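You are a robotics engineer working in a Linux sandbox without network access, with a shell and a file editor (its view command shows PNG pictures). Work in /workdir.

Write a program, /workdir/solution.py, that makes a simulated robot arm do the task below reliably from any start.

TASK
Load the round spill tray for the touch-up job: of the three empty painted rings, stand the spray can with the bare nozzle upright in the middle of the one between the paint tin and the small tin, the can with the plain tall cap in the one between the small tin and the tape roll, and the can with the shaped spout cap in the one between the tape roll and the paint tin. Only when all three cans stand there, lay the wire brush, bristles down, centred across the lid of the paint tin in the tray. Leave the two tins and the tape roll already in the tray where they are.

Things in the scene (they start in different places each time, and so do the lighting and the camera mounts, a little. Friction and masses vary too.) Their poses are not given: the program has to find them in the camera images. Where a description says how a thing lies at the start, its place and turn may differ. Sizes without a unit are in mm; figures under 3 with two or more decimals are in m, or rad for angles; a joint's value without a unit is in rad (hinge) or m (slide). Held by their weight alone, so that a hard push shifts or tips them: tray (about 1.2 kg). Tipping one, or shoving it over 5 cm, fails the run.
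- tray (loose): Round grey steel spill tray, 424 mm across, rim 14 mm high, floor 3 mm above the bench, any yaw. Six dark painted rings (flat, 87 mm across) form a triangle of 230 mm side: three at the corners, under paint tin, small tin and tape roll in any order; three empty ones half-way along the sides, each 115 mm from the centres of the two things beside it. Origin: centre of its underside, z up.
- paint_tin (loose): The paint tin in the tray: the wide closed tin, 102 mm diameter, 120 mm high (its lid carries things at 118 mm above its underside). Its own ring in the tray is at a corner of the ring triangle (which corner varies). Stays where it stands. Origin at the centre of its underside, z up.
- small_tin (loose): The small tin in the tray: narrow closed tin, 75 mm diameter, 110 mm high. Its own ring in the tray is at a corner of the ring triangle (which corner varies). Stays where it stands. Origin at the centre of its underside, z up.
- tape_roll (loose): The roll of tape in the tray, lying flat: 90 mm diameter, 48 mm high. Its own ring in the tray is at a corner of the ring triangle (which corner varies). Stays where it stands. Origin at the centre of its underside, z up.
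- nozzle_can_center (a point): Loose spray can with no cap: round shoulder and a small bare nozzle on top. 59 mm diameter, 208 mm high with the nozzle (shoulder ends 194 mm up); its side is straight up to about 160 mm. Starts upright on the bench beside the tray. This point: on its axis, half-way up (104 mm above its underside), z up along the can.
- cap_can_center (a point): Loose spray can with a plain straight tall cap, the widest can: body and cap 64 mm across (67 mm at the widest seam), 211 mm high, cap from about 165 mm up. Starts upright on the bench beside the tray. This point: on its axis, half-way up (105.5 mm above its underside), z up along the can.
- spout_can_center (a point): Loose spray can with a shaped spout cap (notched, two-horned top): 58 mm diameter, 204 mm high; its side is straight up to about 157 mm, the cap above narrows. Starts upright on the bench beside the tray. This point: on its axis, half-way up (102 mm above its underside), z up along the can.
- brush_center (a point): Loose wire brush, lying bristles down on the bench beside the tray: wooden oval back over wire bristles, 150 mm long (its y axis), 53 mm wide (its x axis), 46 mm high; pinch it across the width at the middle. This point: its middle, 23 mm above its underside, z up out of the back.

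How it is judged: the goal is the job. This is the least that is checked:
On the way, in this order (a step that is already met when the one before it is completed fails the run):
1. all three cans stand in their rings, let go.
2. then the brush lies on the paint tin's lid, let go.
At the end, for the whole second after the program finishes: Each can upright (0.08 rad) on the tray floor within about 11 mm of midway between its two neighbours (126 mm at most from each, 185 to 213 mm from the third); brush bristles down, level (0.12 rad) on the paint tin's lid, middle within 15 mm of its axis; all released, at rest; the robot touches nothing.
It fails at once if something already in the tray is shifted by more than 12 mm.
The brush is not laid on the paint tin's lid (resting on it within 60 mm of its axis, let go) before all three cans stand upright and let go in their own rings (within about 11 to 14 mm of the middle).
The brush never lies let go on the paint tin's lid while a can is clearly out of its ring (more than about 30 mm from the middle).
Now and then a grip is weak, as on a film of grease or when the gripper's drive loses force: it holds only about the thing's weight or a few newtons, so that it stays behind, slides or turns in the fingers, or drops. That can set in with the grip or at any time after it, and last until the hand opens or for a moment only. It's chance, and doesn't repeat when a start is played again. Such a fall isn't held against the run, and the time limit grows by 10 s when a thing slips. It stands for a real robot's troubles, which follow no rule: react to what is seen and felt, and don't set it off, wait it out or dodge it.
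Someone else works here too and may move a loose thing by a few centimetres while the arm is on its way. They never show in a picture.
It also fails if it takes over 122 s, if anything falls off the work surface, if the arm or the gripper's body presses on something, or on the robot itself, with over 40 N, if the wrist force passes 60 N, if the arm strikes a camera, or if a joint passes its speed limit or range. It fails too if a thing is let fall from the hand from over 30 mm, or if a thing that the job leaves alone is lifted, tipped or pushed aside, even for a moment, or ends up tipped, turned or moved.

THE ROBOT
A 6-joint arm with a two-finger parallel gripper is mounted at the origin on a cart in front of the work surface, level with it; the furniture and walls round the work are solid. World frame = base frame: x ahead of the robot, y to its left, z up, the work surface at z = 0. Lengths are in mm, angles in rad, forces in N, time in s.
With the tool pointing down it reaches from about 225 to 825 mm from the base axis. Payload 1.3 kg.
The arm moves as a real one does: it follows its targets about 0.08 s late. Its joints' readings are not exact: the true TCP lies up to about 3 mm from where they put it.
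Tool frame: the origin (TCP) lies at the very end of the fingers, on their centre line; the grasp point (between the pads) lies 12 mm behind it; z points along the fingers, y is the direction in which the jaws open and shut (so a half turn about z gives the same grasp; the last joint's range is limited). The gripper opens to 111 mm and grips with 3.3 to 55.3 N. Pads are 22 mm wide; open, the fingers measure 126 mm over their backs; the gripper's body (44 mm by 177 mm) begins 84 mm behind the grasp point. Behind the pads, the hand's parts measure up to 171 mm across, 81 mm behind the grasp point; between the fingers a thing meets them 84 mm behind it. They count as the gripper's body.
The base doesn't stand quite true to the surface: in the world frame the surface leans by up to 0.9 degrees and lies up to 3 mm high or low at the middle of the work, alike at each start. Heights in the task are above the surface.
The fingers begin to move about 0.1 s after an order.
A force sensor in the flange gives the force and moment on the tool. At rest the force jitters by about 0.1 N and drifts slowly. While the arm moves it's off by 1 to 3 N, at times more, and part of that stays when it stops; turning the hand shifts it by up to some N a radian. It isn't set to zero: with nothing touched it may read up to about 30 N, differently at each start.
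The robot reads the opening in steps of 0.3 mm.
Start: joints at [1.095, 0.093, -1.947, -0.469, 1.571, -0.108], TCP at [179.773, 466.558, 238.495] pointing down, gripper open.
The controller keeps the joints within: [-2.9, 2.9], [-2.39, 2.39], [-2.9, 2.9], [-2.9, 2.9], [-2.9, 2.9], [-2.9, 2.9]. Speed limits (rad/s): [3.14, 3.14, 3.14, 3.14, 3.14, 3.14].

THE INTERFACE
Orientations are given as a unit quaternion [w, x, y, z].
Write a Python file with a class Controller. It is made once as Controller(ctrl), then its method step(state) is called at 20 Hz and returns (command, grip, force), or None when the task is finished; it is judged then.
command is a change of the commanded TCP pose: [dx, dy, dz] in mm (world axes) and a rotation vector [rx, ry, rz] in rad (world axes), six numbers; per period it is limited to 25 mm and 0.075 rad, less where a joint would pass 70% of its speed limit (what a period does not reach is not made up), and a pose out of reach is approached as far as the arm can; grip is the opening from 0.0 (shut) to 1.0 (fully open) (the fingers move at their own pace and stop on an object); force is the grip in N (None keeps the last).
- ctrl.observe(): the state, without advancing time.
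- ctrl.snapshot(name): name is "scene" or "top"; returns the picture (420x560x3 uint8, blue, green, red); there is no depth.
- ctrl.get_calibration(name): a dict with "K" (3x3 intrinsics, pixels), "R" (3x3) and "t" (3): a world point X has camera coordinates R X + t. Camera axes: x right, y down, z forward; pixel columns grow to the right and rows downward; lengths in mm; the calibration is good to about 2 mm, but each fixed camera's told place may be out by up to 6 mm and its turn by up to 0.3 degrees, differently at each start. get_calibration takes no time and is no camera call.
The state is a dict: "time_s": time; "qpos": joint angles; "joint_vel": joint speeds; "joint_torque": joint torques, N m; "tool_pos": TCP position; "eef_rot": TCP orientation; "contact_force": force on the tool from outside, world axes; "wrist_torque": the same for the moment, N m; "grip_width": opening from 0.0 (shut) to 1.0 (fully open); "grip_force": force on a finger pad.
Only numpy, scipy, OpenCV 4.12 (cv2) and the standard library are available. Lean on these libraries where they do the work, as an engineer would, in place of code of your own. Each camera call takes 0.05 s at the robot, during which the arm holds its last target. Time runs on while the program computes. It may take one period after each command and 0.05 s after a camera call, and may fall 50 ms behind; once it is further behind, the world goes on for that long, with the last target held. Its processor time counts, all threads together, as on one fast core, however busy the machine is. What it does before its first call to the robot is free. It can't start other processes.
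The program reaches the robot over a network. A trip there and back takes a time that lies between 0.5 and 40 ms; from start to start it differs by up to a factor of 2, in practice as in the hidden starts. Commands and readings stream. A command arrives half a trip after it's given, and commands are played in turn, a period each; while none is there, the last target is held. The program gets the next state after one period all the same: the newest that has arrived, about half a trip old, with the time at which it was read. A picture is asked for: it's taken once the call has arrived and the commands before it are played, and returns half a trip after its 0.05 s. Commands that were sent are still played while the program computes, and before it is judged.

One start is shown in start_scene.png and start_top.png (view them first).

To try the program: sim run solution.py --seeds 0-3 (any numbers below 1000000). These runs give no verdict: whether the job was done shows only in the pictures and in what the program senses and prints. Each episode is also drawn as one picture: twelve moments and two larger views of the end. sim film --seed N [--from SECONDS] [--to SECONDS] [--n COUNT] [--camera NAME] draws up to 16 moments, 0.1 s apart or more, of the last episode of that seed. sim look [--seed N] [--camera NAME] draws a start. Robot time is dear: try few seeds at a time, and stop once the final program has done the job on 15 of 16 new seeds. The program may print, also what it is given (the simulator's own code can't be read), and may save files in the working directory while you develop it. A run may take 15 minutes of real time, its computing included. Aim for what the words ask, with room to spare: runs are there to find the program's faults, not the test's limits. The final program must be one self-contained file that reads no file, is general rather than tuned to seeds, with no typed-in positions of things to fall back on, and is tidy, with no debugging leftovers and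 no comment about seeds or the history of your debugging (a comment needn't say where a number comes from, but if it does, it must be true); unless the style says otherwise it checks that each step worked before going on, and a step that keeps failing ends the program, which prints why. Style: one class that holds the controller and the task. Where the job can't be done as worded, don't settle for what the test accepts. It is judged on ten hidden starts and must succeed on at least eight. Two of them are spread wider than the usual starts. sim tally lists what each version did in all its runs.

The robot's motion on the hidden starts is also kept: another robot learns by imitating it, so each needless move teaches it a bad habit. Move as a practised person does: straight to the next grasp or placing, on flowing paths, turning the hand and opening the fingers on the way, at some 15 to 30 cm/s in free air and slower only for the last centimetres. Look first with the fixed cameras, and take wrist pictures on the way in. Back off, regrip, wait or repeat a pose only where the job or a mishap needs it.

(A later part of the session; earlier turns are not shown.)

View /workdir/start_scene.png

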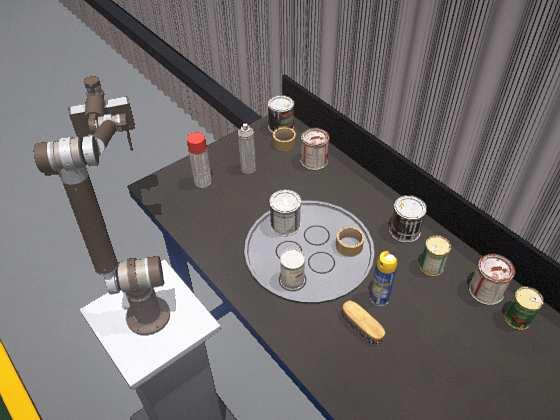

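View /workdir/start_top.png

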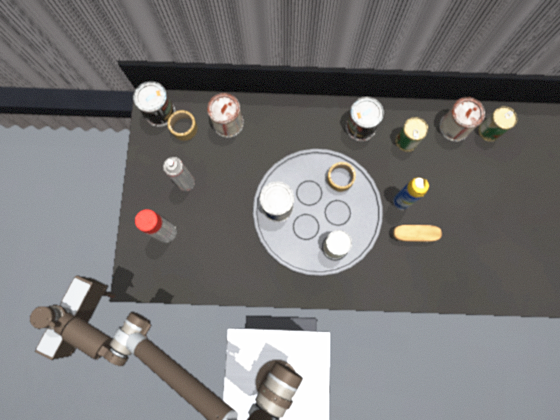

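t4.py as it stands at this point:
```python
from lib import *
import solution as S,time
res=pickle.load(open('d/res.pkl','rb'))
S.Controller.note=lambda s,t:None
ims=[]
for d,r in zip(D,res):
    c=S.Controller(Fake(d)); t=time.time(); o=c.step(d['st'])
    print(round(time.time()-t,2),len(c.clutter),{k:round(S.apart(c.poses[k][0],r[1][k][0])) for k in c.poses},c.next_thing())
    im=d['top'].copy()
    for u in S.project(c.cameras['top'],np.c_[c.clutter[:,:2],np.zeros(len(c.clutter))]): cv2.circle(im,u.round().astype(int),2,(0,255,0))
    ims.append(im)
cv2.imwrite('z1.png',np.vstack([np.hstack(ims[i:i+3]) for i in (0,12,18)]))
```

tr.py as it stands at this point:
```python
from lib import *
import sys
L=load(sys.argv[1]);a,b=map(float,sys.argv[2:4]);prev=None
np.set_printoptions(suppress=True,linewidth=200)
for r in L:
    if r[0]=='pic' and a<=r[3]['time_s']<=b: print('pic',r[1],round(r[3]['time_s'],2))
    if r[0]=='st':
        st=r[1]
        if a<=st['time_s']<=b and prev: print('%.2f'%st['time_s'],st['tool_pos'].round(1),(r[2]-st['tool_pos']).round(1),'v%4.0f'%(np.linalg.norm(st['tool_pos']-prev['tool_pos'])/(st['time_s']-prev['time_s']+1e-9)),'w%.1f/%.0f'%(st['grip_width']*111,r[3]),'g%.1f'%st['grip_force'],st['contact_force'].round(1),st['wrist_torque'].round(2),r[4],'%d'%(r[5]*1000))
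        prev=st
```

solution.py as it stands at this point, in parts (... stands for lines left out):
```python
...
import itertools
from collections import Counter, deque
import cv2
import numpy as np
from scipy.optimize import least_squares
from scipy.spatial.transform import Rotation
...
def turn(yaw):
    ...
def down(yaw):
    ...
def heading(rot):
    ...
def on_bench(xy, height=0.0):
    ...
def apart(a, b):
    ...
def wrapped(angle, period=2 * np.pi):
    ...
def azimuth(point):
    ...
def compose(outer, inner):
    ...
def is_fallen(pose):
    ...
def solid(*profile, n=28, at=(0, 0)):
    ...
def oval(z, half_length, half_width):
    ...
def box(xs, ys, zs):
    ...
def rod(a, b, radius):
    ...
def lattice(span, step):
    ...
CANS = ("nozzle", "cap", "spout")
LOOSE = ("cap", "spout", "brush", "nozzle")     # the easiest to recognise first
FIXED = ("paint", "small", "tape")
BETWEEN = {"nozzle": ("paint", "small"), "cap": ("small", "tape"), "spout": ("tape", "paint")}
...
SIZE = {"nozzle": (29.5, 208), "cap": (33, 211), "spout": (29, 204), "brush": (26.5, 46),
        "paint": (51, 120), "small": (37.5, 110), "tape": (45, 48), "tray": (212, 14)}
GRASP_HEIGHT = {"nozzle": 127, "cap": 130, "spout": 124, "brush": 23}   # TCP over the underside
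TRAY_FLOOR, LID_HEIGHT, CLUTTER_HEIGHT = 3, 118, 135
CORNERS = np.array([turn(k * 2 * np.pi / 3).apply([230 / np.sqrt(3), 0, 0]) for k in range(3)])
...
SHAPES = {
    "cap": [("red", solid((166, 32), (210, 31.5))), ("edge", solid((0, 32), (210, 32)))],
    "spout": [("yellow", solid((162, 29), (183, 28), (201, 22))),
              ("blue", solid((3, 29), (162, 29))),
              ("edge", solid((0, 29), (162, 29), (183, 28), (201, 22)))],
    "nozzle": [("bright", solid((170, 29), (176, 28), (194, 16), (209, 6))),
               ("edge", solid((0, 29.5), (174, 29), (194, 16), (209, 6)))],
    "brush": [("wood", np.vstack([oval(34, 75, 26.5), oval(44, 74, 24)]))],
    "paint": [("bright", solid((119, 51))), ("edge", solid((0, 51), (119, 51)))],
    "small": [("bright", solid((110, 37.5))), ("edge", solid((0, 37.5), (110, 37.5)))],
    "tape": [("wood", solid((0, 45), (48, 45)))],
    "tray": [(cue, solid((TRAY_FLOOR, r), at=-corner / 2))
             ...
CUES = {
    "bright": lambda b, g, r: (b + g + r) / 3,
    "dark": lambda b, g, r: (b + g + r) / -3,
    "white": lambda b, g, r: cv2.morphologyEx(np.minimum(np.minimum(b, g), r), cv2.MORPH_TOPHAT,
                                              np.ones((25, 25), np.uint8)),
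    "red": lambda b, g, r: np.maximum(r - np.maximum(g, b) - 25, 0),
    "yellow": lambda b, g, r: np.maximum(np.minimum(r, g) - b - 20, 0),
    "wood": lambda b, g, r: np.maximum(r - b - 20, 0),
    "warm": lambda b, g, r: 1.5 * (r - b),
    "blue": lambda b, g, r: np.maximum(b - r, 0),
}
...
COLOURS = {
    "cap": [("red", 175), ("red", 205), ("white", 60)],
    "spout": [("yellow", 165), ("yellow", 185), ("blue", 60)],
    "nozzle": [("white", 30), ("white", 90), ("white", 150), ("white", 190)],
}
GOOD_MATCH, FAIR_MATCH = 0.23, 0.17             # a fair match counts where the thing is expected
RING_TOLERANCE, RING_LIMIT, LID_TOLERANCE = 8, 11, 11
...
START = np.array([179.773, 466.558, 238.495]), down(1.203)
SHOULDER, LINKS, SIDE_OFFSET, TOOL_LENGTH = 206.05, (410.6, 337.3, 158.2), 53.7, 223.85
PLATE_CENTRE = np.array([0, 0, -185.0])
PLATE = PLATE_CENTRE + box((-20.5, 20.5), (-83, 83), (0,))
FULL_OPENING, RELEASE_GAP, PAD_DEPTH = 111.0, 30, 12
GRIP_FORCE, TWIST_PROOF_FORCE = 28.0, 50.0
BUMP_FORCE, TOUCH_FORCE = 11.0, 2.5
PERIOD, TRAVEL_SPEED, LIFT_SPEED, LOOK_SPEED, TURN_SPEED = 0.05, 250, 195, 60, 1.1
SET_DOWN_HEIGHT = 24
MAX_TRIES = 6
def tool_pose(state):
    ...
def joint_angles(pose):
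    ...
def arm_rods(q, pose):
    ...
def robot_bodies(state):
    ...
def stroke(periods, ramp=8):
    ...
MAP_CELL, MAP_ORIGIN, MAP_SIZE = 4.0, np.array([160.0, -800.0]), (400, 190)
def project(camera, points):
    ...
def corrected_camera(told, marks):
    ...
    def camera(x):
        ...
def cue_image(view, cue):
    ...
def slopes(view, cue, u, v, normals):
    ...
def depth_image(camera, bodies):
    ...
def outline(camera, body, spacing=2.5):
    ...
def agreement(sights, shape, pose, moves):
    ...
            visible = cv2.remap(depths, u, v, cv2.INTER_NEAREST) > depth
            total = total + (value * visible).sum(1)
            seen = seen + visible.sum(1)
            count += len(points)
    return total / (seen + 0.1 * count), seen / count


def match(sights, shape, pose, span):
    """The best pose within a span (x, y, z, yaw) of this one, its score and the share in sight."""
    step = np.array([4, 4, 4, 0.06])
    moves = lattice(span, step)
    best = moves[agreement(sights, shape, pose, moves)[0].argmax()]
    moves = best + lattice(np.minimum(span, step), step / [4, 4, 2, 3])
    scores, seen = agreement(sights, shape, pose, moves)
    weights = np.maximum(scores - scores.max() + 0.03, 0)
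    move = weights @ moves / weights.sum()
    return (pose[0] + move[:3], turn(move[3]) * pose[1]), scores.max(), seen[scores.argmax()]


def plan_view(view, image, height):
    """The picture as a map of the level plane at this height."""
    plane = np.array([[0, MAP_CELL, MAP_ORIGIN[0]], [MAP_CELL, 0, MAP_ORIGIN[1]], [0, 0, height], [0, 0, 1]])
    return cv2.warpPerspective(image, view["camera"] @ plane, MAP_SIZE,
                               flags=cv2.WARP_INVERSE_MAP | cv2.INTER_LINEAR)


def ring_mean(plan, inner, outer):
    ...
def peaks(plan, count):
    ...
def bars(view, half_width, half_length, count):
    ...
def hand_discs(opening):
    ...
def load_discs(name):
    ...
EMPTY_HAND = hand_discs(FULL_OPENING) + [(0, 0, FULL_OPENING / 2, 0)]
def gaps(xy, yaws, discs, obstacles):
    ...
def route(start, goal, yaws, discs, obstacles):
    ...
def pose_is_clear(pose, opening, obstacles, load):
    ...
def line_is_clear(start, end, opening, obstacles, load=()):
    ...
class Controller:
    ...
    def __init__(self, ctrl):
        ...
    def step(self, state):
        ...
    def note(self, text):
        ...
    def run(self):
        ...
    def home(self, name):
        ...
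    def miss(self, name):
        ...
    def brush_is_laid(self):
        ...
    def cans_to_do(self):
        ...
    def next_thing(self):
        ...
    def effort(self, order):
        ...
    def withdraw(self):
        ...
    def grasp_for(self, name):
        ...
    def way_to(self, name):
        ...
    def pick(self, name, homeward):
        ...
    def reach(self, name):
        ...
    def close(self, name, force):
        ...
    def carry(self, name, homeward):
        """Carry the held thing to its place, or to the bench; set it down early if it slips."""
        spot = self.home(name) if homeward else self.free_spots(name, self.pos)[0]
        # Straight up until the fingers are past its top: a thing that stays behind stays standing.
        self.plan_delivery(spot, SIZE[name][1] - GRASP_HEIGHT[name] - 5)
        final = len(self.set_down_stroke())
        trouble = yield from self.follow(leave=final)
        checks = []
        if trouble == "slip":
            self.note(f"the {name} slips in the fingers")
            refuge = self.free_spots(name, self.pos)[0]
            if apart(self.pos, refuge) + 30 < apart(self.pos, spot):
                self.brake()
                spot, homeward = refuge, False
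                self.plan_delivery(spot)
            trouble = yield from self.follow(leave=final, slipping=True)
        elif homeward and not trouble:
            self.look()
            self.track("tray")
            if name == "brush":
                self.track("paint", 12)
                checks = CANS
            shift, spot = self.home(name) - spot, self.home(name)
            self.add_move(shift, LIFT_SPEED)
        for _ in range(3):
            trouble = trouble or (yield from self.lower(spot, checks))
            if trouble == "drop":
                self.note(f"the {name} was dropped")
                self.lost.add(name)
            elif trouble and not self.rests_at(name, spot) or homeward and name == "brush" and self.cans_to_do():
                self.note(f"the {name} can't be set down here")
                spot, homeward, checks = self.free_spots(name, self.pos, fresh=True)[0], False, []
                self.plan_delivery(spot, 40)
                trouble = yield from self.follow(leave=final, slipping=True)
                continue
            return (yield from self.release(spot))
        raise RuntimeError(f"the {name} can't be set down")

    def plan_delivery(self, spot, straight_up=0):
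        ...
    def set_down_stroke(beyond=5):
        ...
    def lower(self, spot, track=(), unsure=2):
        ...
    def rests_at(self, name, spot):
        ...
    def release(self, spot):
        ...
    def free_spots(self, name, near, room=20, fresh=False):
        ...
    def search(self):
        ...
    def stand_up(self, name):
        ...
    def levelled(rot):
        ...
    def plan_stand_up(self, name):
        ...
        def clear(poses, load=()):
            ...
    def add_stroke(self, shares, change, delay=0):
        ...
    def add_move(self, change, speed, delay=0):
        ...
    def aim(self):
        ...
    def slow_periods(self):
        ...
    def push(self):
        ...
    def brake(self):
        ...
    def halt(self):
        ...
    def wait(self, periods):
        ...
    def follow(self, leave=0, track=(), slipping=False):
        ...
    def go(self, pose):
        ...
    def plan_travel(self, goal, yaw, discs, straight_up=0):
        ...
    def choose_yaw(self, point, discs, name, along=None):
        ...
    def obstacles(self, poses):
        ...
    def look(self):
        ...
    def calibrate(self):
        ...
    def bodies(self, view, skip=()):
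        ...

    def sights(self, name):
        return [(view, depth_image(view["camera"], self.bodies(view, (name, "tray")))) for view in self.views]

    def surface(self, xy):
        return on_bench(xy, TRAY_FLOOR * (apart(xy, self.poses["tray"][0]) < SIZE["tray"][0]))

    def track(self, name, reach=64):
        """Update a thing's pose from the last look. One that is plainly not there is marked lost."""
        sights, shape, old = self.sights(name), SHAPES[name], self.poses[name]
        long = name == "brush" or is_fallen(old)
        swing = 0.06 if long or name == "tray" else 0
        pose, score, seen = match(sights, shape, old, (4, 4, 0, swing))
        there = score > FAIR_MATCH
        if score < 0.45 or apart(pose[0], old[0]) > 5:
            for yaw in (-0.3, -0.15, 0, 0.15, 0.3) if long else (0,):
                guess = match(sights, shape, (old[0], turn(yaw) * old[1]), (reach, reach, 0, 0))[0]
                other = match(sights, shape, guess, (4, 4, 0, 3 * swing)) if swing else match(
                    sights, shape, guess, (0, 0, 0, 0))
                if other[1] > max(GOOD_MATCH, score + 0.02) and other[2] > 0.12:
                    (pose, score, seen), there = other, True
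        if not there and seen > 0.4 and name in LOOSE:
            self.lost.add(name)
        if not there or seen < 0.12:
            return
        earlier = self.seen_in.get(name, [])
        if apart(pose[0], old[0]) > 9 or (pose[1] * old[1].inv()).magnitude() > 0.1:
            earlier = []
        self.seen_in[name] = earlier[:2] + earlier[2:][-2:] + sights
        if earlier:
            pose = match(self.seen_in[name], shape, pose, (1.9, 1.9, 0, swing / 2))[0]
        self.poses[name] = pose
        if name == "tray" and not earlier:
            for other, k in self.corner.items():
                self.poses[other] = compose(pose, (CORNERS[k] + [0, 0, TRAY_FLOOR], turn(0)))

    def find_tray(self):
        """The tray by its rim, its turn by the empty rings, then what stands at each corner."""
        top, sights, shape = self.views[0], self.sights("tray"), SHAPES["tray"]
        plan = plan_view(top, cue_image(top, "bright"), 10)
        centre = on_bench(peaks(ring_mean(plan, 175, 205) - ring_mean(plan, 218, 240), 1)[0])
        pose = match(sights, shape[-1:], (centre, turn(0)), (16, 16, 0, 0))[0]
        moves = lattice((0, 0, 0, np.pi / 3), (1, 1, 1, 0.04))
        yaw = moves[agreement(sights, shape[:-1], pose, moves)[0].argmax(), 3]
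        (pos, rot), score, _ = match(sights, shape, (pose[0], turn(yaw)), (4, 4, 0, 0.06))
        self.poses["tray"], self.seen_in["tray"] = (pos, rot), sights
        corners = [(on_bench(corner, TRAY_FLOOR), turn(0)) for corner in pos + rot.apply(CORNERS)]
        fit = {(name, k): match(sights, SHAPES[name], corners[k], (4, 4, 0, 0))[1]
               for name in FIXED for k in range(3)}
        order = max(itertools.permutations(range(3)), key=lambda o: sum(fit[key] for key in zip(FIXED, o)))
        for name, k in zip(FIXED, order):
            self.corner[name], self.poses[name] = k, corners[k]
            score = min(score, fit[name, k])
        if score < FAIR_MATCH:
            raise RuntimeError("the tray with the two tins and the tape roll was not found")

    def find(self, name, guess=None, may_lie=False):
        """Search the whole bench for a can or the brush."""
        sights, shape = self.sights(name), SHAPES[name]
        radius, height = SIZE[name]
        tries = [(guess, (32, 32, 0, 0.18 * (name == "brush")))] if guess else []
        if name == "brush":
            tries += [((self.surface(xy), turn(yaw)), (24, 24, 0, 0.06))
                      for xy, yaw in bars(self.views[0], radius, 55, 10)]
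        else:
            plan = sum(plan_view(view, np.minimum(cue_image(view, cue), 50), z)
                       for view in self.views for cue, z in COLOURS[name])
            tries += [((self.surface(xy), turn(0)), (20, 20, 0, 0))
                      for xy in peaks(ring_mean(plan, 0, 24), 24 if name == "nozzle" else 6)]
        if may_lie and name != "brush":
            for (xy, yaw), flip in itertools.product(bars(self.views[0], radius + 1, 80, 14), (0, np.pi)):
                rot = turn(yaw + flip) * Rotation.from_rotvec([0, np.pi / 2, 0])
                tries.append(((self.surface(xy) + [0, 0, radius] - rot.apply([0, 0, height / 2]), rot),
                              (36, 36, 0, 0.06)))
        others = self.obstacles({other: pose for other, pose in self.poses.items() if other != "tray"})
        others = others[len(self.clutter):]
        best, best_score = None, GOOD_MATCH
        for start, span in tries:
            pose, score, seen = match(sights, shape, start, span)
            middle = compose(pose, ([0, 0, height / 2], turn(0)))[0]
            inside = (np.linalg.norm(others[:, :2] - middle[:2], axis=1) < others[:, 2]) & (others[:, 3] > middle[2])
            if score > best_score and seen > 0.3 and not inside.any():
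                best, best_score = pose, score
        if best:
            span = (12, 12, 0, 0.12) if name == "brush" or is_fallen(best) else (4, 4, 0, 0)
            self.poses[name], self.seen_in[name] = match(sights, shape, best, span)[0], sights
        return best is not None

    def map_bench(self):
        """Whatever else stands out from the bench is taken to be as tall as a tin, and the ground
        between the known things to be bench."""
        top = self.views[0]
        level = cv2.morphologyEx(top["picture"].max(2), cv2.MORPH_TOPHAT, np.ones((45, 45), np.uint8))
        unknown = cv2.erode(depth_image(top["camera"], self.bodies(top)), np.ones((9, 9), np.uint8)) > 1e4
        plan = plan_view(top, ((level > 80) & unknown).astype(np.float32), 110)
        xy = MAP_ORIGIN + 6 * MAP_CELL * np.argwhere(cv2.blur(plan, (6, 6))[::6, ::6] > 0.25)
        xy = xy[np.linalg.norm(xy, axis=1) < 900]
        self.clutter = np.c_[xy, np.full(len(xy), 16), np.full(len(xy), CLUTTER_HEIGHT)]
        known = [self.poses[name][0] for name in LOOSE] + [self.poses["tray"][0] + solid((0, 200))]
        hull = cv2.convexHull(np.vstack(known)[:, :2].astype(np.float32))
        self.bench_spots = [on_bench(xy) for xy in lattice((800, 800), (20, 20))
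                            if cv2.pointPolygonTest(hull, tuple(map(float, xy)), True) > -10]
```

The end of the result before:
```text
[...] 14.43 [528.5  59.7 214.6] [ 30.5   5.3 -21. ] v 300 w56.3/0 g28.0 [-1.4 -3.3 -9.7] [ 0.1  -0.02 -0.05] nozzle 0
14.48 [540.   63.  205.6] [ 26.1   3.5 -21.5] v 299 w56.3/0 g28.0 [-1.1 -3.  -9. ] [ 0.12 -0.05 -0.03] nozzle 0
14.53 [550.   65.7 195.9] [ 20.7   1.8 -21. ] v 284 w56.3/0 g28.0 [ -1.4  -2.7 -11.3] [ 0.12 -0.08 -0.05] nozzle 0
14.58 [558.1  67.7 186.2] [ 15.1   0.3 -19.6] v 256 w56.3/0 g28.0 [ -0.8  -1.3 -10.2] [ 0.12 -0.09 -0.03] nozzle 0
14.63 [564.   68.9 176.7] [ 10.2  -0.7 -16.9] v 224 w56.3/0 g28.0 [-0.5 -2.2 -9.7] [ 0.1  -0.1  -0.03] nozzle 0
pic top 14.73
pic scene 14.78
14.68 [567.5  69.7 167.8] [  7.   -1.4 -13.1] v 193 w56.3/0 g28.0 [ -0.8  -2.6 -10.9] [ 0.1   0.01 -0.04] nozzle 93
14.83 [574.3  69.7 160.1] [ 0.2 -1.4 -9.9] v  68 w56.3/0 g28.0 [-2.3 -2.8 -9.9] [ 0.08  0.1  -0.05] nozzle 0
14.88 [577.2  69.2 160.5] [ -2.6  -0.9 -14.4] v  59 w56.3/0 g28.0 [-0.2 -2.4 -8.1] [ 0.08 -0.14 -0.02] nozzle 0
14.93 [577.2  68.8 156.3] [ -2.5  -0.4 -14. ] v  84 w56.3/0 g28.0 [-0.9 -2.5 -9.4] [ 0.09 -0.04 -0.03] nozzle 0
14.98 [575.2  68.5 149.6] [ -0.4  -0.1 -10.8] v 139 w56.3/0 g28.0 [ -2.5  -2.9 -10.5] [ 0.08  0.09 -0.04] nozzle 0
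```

```bash
cd /workdir; python3 - <<'E'
s=open('solution.py').read()
def rep(a,b):
    global s
    assert a in s,a
    s=s.replace(a,b)
def cut(a,b,new):
    global s
    i=s.index(a); j=s.index(b,i) if b else len(s); s=s[:i]+new+s[j:]
cut("def match(","def plan_view",'''def best_of(sights, shape, pose, span, step=(4, 4, 4, 0.06)):
    """The best pose on a lattice within a span (x, y, z, yaw), its score and the share in sight."""
    moves = lattice(span, step)
    scores, seen = agreement(sights, shape, pose, moves)
    peak = scores.argmax()
    near = (np.abs(moves - moves[peak]) < 1.5 * np.array(step)).all(1)
    weights = np.maximum(scores - scores[peak] + 0.04, 0) * near
    move = weights @ moves / weights.sum()
    return (pose[0] + move[:3], turn(move[3]) * pose[1]), scores[peak], seen[peak]


def refine(sights, shape, pose, swing=0):
    return best_of(sights, shape, pose, (3, 3, 0, swing), (1.5, 1.5, 1, 0.025))


def match(sights, shape, pose, span):
    """A coarse search, then a fine one."""
    return refine(sights, shape, best_of(sights, shape, pose, span)[0], min(span[3], 0.025))


''')
cut("    def track(","    def find_tray",'''    def track(self, name, reach=64):
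        """Update a thing's pose from the last look. One that is plainly not there is marked lost."""
        sights, shape, old = self.sights(name), SHAPES[name], self.poses[name]
        long = name == "brush" or is_fallen(old)
        swing = 0.025 if long or name == "tray" else 0
        pose, score, seen = best_of(sights, shape, old, (6, 6, 0, 0), (2, 2, 1, 1))
        there = score > FAIR_MATCH
        if score < 0.45 or apart(pose[0], old[0]) > 5:
            guess = best_of(sights, shape, old, (reach, reach, 0, 0.4 * long), (4.5, 4.5, 1, 0.2))[0]
            other = match(sights, shape, guess, (4, 4, 0, 0.12 * (swing > 0)))
            if other[1] > max(GOOD_MATCH, score + 0.02) and other[2] > 0.12:
                (pose, score, seen), there = other, True
        if not there and seen > 0.4 and name in LOOSE:
            self.lost.add(name)
        if not there or seen < 0.12:
            return
        moved = apart(pose[0], old[0]) > 9 or (pose[1] * old[1].inv()).magnitude() > 0.1
        self.seen_in[name] = sights + ([] if moved else self.seen_in.get(name, [])[-2:])
        self.poses[name] = refine(self.seen_in[name], shape, pose, swing)[0]
        if name == "tray" and moved:
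            for other, k in self.corner.items():
                self.poses[other] = compose(self.poses[name], (CORNERS[k] + [0, 0, TRAY_FLOOR], turn(0)))

''')
rep("            pose, score, seen = match(sights, shape, start, span)\n","            pose, score, seen = best_of(sights, shape, start, span)\n")
rep('''        best, best_score = None, GOOD_MATCH
''','''        best, best_score = None, 0
''')
cut('''        if best:
''',"    def map_bench",'''        if best is None:
            return False
        pose, score, _ = match(sights, shape, best, (12, 12, 0, 0.12 * (name == "brush" or is_fallen(best))))
        if score > GOOD_MATCH:
            self.poses[name], self.seen_in[name] = pose, sights
        return score > GOOD_MATCH

''')
rep("final = len(self.set_down_stroke())","final = len(self.set_down_stroke()) - 3")
rep("fit = {(name, k): match(sights, SHAPES[name], corners[k], (4, 4, 0, 0))[1]","fit = {(name, k): refine(sights, SHAPES[name], corners[k])[1]")
open('solution.py','w').write(s)
E
python3 t4.py | cut -c1-130
cat > fault.txt <<'E'

_B2=Controller
import json as _js
_F=_js.load(open('fault.json'))
class Controller(_B2):
    _n=0; _t0=None
    def carry(s,name,homeward):
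        s._n+=1
        f=_F.get(str(s._n))
        if f and f[0]=='topple':
            s.add_move([0,0,14],100); yield from s.follow(slipping=True)
            yield from s.go((s.pos,s.rot*Rotation.from_rotvec([0,f[1],0])))
            print('FAULT topple',name)
            yield from s.release(s.held['origin']); s.lost.add(name); yield from s.wait(10); return
        s._t0=s.state['time_s'] if f else None; s._f_=f
        yield from super().carry(name,homeward)
        s._t0=None
    def release(s,spot):
        s._t0=None
        yield from super().release(spot)
    def step(s,st):
        r=super().step(st)
        if r is not None and s._t0 is not None and s._f_[1]<st['time_s']-s._t0<s._f_[2]: r=(r[0],r[1],3.3)
        return r
E
cat > fault.sh <<'E'
#!/bin/bash
cd /workdir; echo "$2" > fault.json; cat solution.py wrap.txt fault.txt > dev.py; sim run dev.py --seeds $1
E
chmod +x fault.sh; ./fault.sh 8 '{"1":["weak",0.2,9],"3":["weak",1.2,9],"5":["topple",0.5]}'
```

```text
0.57 64 {'tray': 0, 'paint': 2, 'small': 4, 'tape': 1, 'cap': 1, 'spout': 0, 'brush': 1, 'nozzle': 1} cap
0.56 66 {'tray': 1, 'paint': 0, 'small': 4, 'tape': 2, 'cap': 1, 'spout': 1, 'brush': 1, 'nozzle': 2} nozzle
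0.54 54 {'tray': 0, 'paint': 0, 'small': 5, 'tape': 1, 'cap': 0, 'spout': 1, 'brush': 1, 'nozzle': 1} spout
0.56 82 {'tray': 1, 'paint': 1, 'small': 4, 'tape': 2, 'cap': 1, 'spout': 0, 'brush': 1, 'nozzle': 2} spout
0.57 57 {'tray': 0, 'paint': 5, 'small': 6, 'tape': 1, 'cap': 2, 'spout': 0, 'brush': 1, 'nozzle': 1} cap
0.55 56 {'tray': 0, 'paint': 1, 'small': 6, 'tape': 3, 'cap': 1, 'spout': 1, 'brush': 0, 'nozzle': 2} spout
0.56 46 {'tray': 0, 'paint': 1, 'small': 6, 'tape': 1, 'cap': 0, 'spout': 2, 'brush': 0, 'nozzle': 1} spout
0.54 46 {'tray': 2, 'paint': 1, 'small': 4, 'tape': 0, 'cap': 1, 'spout': 1, 'brush': 1, 'nozzle': 1} nozzle
0.49 73 {'tray': 1, 'paint': 0, 'small': 0, 'tape': 2, 'cap': 1, 'spout': 1, 'brush': 1, 'nozzle': 2} spout
0.58 57 {'tray': 0, 'paint': 2, 'small': 4, 'tape': 3, 'cap': 1, 'spout': 2, 'brush': 2, 'nozzle': 0} cap
0.56 52 {'tray': 1, 'paint': 1, 'small': 4, 'tape': 2, 'cap': 1, 'spout': 1, 'brush': 2, 'nozzle': 2} cap
0.61 50 {'tray': 0, 'paint': 2, 'small': 6, 'tape': 2, 'cap': 0, 'spout': 2, 'brush': 0, 'nozzle': 1} spout
0.62 67 {'tray': 1, 'paint': 1, 'small': 2, 'tape': 2, 'cap': 0, 'spout': 1, 'brush': 1, 'nozzle': 2} nozzle
0.44 50 {'tray': 1, 'paint': 0, 'small': 5, 'tape': 0, 'cap': 1, 'spout': 2, 'brush': 1, 'nozzle': 771} nozzle
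0.37 66 {'tray': 0, 'paint': 1, 'small': 2, 'tape': 2, 'cap': 1, 'spout': 3, 'brush': 0, 'nozzle': 1} cap
0.37 44 {'tray': 0, 'paint': 1, 'small': 6, 'tape': 3, 'cap': 0, 'spout': 1, 'brush': 1, 'nozzle': 2} spout
0.38 45 {'tray': 0, 'paint': 3, 'small': 7, 'tape': 2, 'cap': 1, 'spout': 0, 'brush': 1, 'nozzle': 2} nozzle
0.38 69 {'tray': 0, 'paint': 1, 'small': 4, 'tape': 2, 'cap': 0, 'spout': 1, 'brush': 0, 'nozzle': 1} spout
0.38 38 {'tray': 1, 'paint': 1, 'small': 4, 'tape': 3, 'cap': 0, 'spout': 0, 'brush': 1, 'nozzle': 2} cap
0.41 79 {'tray': 0, 'paint': 1, 'small': 1, 'tape': 2, 'cap': 0, 'spout': 1, 'brush': 1, 'nozzle': 2} cap
0.55 41 {'tray': 0, 'paint': 1, 'small': 5, 'tape': 0, 'cap': 0, 'spout': 1, 'brush': 1, 'nozzle': 1} spout
0.52 59 {'tray': 2, 'paint': 1, 'small': 4, 'tape': 2, 'cap': 0, 'spout': 1, 'brush': 1, 'nozzle': 1} cap
0.52 54 {'tray': 1, 'paint': 2, 'small': 4, 'tape': 1, 'cap': 1, 'spout': 1, 'brush': 1, 'nozzle': 2} nozzle
0.49 85 {'tray': 0, 'paint': 0, 'small': 1, 'tape': 0, 'cap': 1, 'spout': 1, 'brush': 1, 'nozzle': 2} spout
seed 8: ran (55.76 s, 1.38 s of it while the program computed)
  peaks (forces smoothed over 0.04 s; joint_speed as a share of its limit): {'wrist_N': 5.83, 'joint_speed': 0.37}; upsets: ['nozzle_can was moved 16 mm at 12.1 s']
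  printed:
    log 513232
      3.9 s: the cap slips in the fingers
     15.1 s: the nozzle slips in the fingers
    FAULT topple spout
     26.1 s: looking for: spout
     28.3 s: standing the fallen spout can up
     54.3 s: Done. Off the middle: cap 1.0 mm, spout 2.6 mm, brush 0.5 mm, nozzle 1.6 mm
seed 8 drawn, picture: /workdir/pics/film_41_8.png
1 run
```

```bash
cd /workdir; sim film --seed 8 --from 25 --to 44 --n 16; python3 tr.py 513232 3.5 6.8 | cut -c1-130
```

```text
picture: /workdir/pics/part_0_8.png
3.50 [342.6 261.2 125.6] [-0.3 -0.  -0.4] v   0 w70.2/0 g0.0 [-0.3 -0.2  3.3] [-0.07  0.07 -0.  ] None 0
3.55 [342.6 261.3 125.6] [-0.3 -0.1 -0.4] v   1 w64.1/0 g28.1 [-0.2  0.1  3.7] [-0.07  0.11 -0.01] None 0
3.60 [342.5 261.3 125.6] [-0.3 -0.1 -0.1] v   0 w64.1/0 g28.0 [-0.2  0.2  3.9] [-0.06  0.09 -0.  ] cap 0
3.65 [342.5 261.3 125.6] [-0.2 -0.1  1. ] v   0 w64.1/0 g28.0 [-0.1  0.3  3.7] [-0.05  0.04 -0.01] cap 0
3.70 [342.5 261.3 125.6] [-0.2 -0.1  3.7] v   0 w64.1/0 g28.0 [-0.   0.2  3.8] [-0.05  0.05 -0.01] cap 0
3.75 [342.5 261.2 125.6] [-0.2 -0.   8.5] v   0 w64.1/0 g28.0 [0.4 0.5 4. ] [ 0.01 -0.05 -0.01] cap 0
3.80 [341.8 260.5 125.6] [ 0.4  0.7 15.3] v  20 w64.1/0 g28.0 [2.2 1.2 4.3] [ 0.08 -0.34  0.01] cap 0
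3.85 [338.8 258.9 126. ] [ 3.5  2.3 23.3] v  70 w64.1/0 g28.0 [ 1.4 -0.5 -0.1] [-0.06 -0.02 -0.01] cap 0
3.90 [335.6 258.  128.4] [ 6.5  3.3 27.3] v  82 w64.7/0 g3.3 [-0.4 -0.1 -1.8] [-0.12  0.18 -0.02] cap 5
3.95 [335.3 258.  135. ] [ 6.5  3.6 23.8] v 132 w64.7/0 g3.3 [ 0.4 -0.3 -0.6] [-0.1   0.14 -0.  ] cap 0
4.00 [337.1 258.8 143.4] [ 4.5  2.9 15.3] v 173 w64.7/0 g3.3 [-0.3  0.   1.4] [-0.03  0.02  0.01] cap 0
4.05 [338.6 259.4 149.5] [3.  2.3 7. ] v 126 w64.7/0 g3.3 [-0.1  1.3  2.6] [-0.02 -0.02 -0.02] cap 0
4.10 [338.8 259.3 151.7] [2.7 2.4 2.4] v  45 w64.7/0 g3.3 [-0.3  0.4  1.3] [-0.04  0.05 -0.01] cap 0
4.15 [338.6 259.  151.3] [3.  2.7 0.1] v  11 w64.7/0 g3.3 [-0.2  0.1  0.3] [-0.06  0.03 -0.01] cap 0
4.20 [338.5 259.  151.1] [ 3.1  2.7 -2.9] v   4 w64.7/0 g3.3 [-2.2 -0.7 -0.9] [-0.16  0.21 -0.02] cap 0
4.25 [341.5 261.  152.9] [ 0.1  0.7 -8.4] v  81 w64.7/0 g3.3 [0.3 0.3 1.1] [-0.06  0.03 -0.01] cap 0
4.30 [343.9 262.3 152.8] [ -2.3  -0.6 -12. ] v  53 w64.7/0 g3.3 [0.9 0.4 2.4] [ 0.02 -0.06  0.01] cap 0
4.35 [343.8 262.4 149.5] [ -2.2  -0.7 -12.1] v  67 w64.7/0 g3.3 [0.1 0.6 1.1] [-0.01  0.01  0.  ] cap 0
4.40 [342.7 261.9 144.7] [ -1.1  -0.2 -10.9] v  98 w64.7/0 g3.3 [-0.2  0.5  0.6] [-0.09  0.12 -0.01] cap 0
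4.45 [342.4 261.2 140.4] [-0.8  0.5 -9.7] v  88 w64.7/0 g3.3 [ 0.4 -0.4  0.5] [-0.11  0.11 -0.01] cap 0
4.50 [342.6 261.3 136.8] [-1.   0.4 -8.4] v  72 w64.7/0 g3.3 [ 0.3 -0.4  0.7] [-0.05  0.06  0.  ] cap 0
4.55 [342.4 261.5 133.4] [-0.9  0.2 -6.3] v  68 w64.7/0 g3.3 [-0.7  0.8  1.1] [-0.05  0.05 -0.02] cap 0
4.60 [342.1 261.3 130.2] [-0.5  0.5 -4.1] v  65 w64.7/0 g3.3 [-0.6  0.1  1. ] [-0.07  0.07 -0.01] cap 0
4.65 [341.9 260.9 128. ] [-0.3  0.8 -2.9] v  44 w64.7/0 g3.3 [-0.3 -0.2  0.6] [-0.12  0.06 -0.  ] cap 0
4.70 [341.9 261.4 126.8] [-0.3  0.4 -2.7] v  25 w64.7/0 g3.3 [-0.1  1.   0.9] [-0.07  0.09 -0.02] cap 0
4.75 [342.1 261.7 126. ] [-0.5  0.  -2.9] v  18 w64.7/0 g3.3 [-0.3  0.3  2.3] [-0.07  0.12 -0.01] cap 0
4.80 [342.4 262.8 125.8] [-0.8 -1.  -3.7] v  23 w64.7/0 g3.3 [-0.   0.8  2.7] [-0.03  0.05 -0.  ] cap 0
4.85 [342.8 263.7 125.6] [-1.2 -1.9  0. ] v  20 w64.7/96 g3.3 [-1.  -0.1  6.7] [-0.19  0.32 -0.  ] None 0
pic top 4.95
pic scene 5.0
4.90 [343.2 264.  125.6] [-1.6 -2.2  0. ] v  10 w64.1/96 g28.0 [-0.5 -0.5  7.5] [-0.21  0.37  0.02] None 25
pic top 5.1
pic scene 5.16
5.05 [340.5 260.9 122.4] [1.1 0.8 3.2] v  34 w73.8/0 g0.0 [-1.  -0.3  1.7] [-0.1   0.14 -0.  ] None 54
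5.21 [341.2 260.9 123.1] [0.4 0.8 2.5] v   6 w93.9/0 g0.0 [-0.2  0.2  3.3] [-0.05  0.07  0.  ] None 0
5.26 [341.4 261.1 123.7] [0.2 0.7 1.9] v  13 w95.2/0 g0.0 [0.1 0.3 3.9] [-0.05  0.07 -0.01] None 0
5.31 [340.9 260.8 123.4] [0.7 0.9 2.2] v  12 w92.2/0 g0.0 [-0.4 -0.1  2.3] [-0.07  0.07  0.  ] None 0
5.36 [341.5 261.  124.2] [0.1 0.7 1.4] v  21 w86.1/0 g0.0 [-0.2 -0.5  3.4] [-0.06  0.02 -0.01] None 0
5.41 [341.2 261.1 124.3] [0.4 0.6 1.3] v   7 w78.6/0 g0.0 [-0.4 -0.1  3.3] [-0.05  0.08 -0.  ] None 0
5.46 [341.2 261.1 124.4] [0.4 0.7 1.2] v   3 w70.9/0 g0.0 [-0.1  0.   3.5] [-0.07  0.07 -0.  ] None 0
5.51 [341.4 261.  124.7] [0.2 0.8 0.9] v   7 w64.1/0 g28.2 [-0.8 -0.6  2.8] [-0.22  0.13 -0.  ] None 0
5.56 [341.1 261.1 124.7] [0.5 0.6 1.2] v   5 w64.1/0 g28.0 [0.2 0.5 2.5] [-0.06 -0.02  0.  ] cap 0
5.61 [341.  261.1 124.7] [0.5 0.7 2.3] v   2 w64.1/0 g28.0 [0.3 0.3 1.6] [-0.07  0.01 -0.01] cap 0
5.66 [340.7 261.  124.7] [0.8 0.7 5. ] v   6 w64.1/0 g28.0 [0.1 0.4 1.3] [-0.04 -0.03 -0.  ] cap 0
5.71 [340.  260.6 124.7] [1.6 1.1 9.7] v  18 w64.1/0 g28.0 [0.3 0.1 0. ] [-0.03 -0.03  0.01] cap 0
5.76 [338.3 259.8 125.2] [ 3.3  1.9 16.1] v  39 w64.1/0 g28.0 [-0.4 -0.3 -0.6] [-0.1   0.1   0.01] cap 0
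5.81 [337.4 259.3 128. ] [ 4.2  2.4 21.7] v  60 w64.1/0 g28.0 [ 0.2  0.2 -0.7] [-0.09  0.12 -0.  ] cap 0
5.86 [337.8 259.5 134. ] [ 3.8  2.3 25. ] v 120 w64.1/0 g28.0 [ 0.3 -0.3 -0.1] [-0.09  0.04  0.  ] cap 0
5.91 [338.3 259.9 141.9] [ 3.3  1.9 26.7] v 158 w64.1/0 g28.0 [-0.2  0.1  0.3] [-0.04  0.05 -0.  ] cap 0
5.96 [338.6 260.  150.8] [ 3.1  1.6 27.3] v 178 w64.1/0 g28.0 [ 0.3  0.1 -0.1] [-0.06  0.05 -0.01] cap 0
6.01 [338.8 260.1 160.3] [ 3.5  0.9 27.2] v 189 w64.1/0 g28.0 [0.3 0.3 0.8] [-0.07  0.06 -0.02] cap 0
6.06 [338.9 260.2 169.9] [ 4.8 -0.7 26. ] v 193 w64.1/0 g28.0 [-0.4 -0.8  0.2] [-0.05  0.06 -0.01] cap 0
6.11 [339.1 260.3 179.4] [ 7.3 -3.6 23.3] v 190 w64.1/0 g28.0 [-0.3 -0.9  1.2] [-0.08  0.06 -0.  ] cap 0
6.16 [339.5 260.4 188.4] [11.2 -8.1 19.1] v 180 w64.1/0 g28.0 [0.1 0.5 1.1] [-0.06  0.08 -0.01] cap 0
6.21 [340.4 260.4 196.2] [ 16.  -13.9  14. ] v 159 w64.1/0 g28.0 [-0.9  0.2  1.8] [-0.06  0.09  0.  ] cap 0
6.26 [341.6 260.6 202.4] [ 21.9 -21.4   9. ] v 125 w64.1/0 g28.0 [-1.6  1.1  2. ] [-0.11  0.15  0.  ] cap 0
6.31 [346.1 257.  206.3] [ 25.3 -25.8   5.3] v 140 w64.1/0 g28.0 [-0.4  2.9  1.1] [ 0.08  0.03 -0.02] cap 0
6.36 [353.  249.5 208.3] [ 26.7 -26.9   3.3] v 208 w64.1/0 g28.0 [1.  0.9 0.2] [-0.05  0.03 -0.  ] cap 0
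6.41 [360.  241.1 209.9] [ 28.2 -27.2   1.7] v 220 w64.1/0 g28.0 [-0.5 -0.7  0.6] [-0.12  0.18  0.01] cap 0
6.46 [368.5 233.2 211.7] [ 28.2 -28.   -0.1] v 236 w64.1/0 g28.0 [0.1 0.6 1. ] [-0.04  0.04  0.  ] cap 0
6.51 [377.1 224.8 212.4] [ 28.  -28.3  -0.8] v 241 w64.1/0 g28.0 [ 0.2 -0.5  1. ] [-0.06  0.06 -0.01] cap 0
6.56 [385.6 215.9 212.4] [ 28.  -28.1  -0.8] v 248 w64.1/0 g28.0 [ 0.1  0.8 -0.1] [-0.06  0.08 -0.02] cap 0
6.61 [394.3 206.6 212.3] [ 27.7 -27.5  -0.7] v 255 w64.1/0 g28.0 [0.4 0.6 0.9] [-0.06  0.08 -0.01] cap 0
6.66 [403.2 197.5 212.4] [ 27.4 -27.   -0.8] v 253 w64.1/0 g28.0 [-0.6  0.1  0.9] [-0.12  0.07 -0.01] cap 0
6.71 [411.8 188.9 212.5] [ 27.2 -27.2  -0.9] v 244 w64.1/0 g28.0 [ 1.  -0.2  0.5] [-0.06  0.07 -0.01] cap 0
6.76 [420.4 180.3 212.5] [ 27.1 -27.3  -0.9] v 243 w64.1/0 g28.0 [0.1 1.2 0.6] [-0.08  0.06 -0.  ] cap 0
```

View /workdir/pics/part_0_8.png

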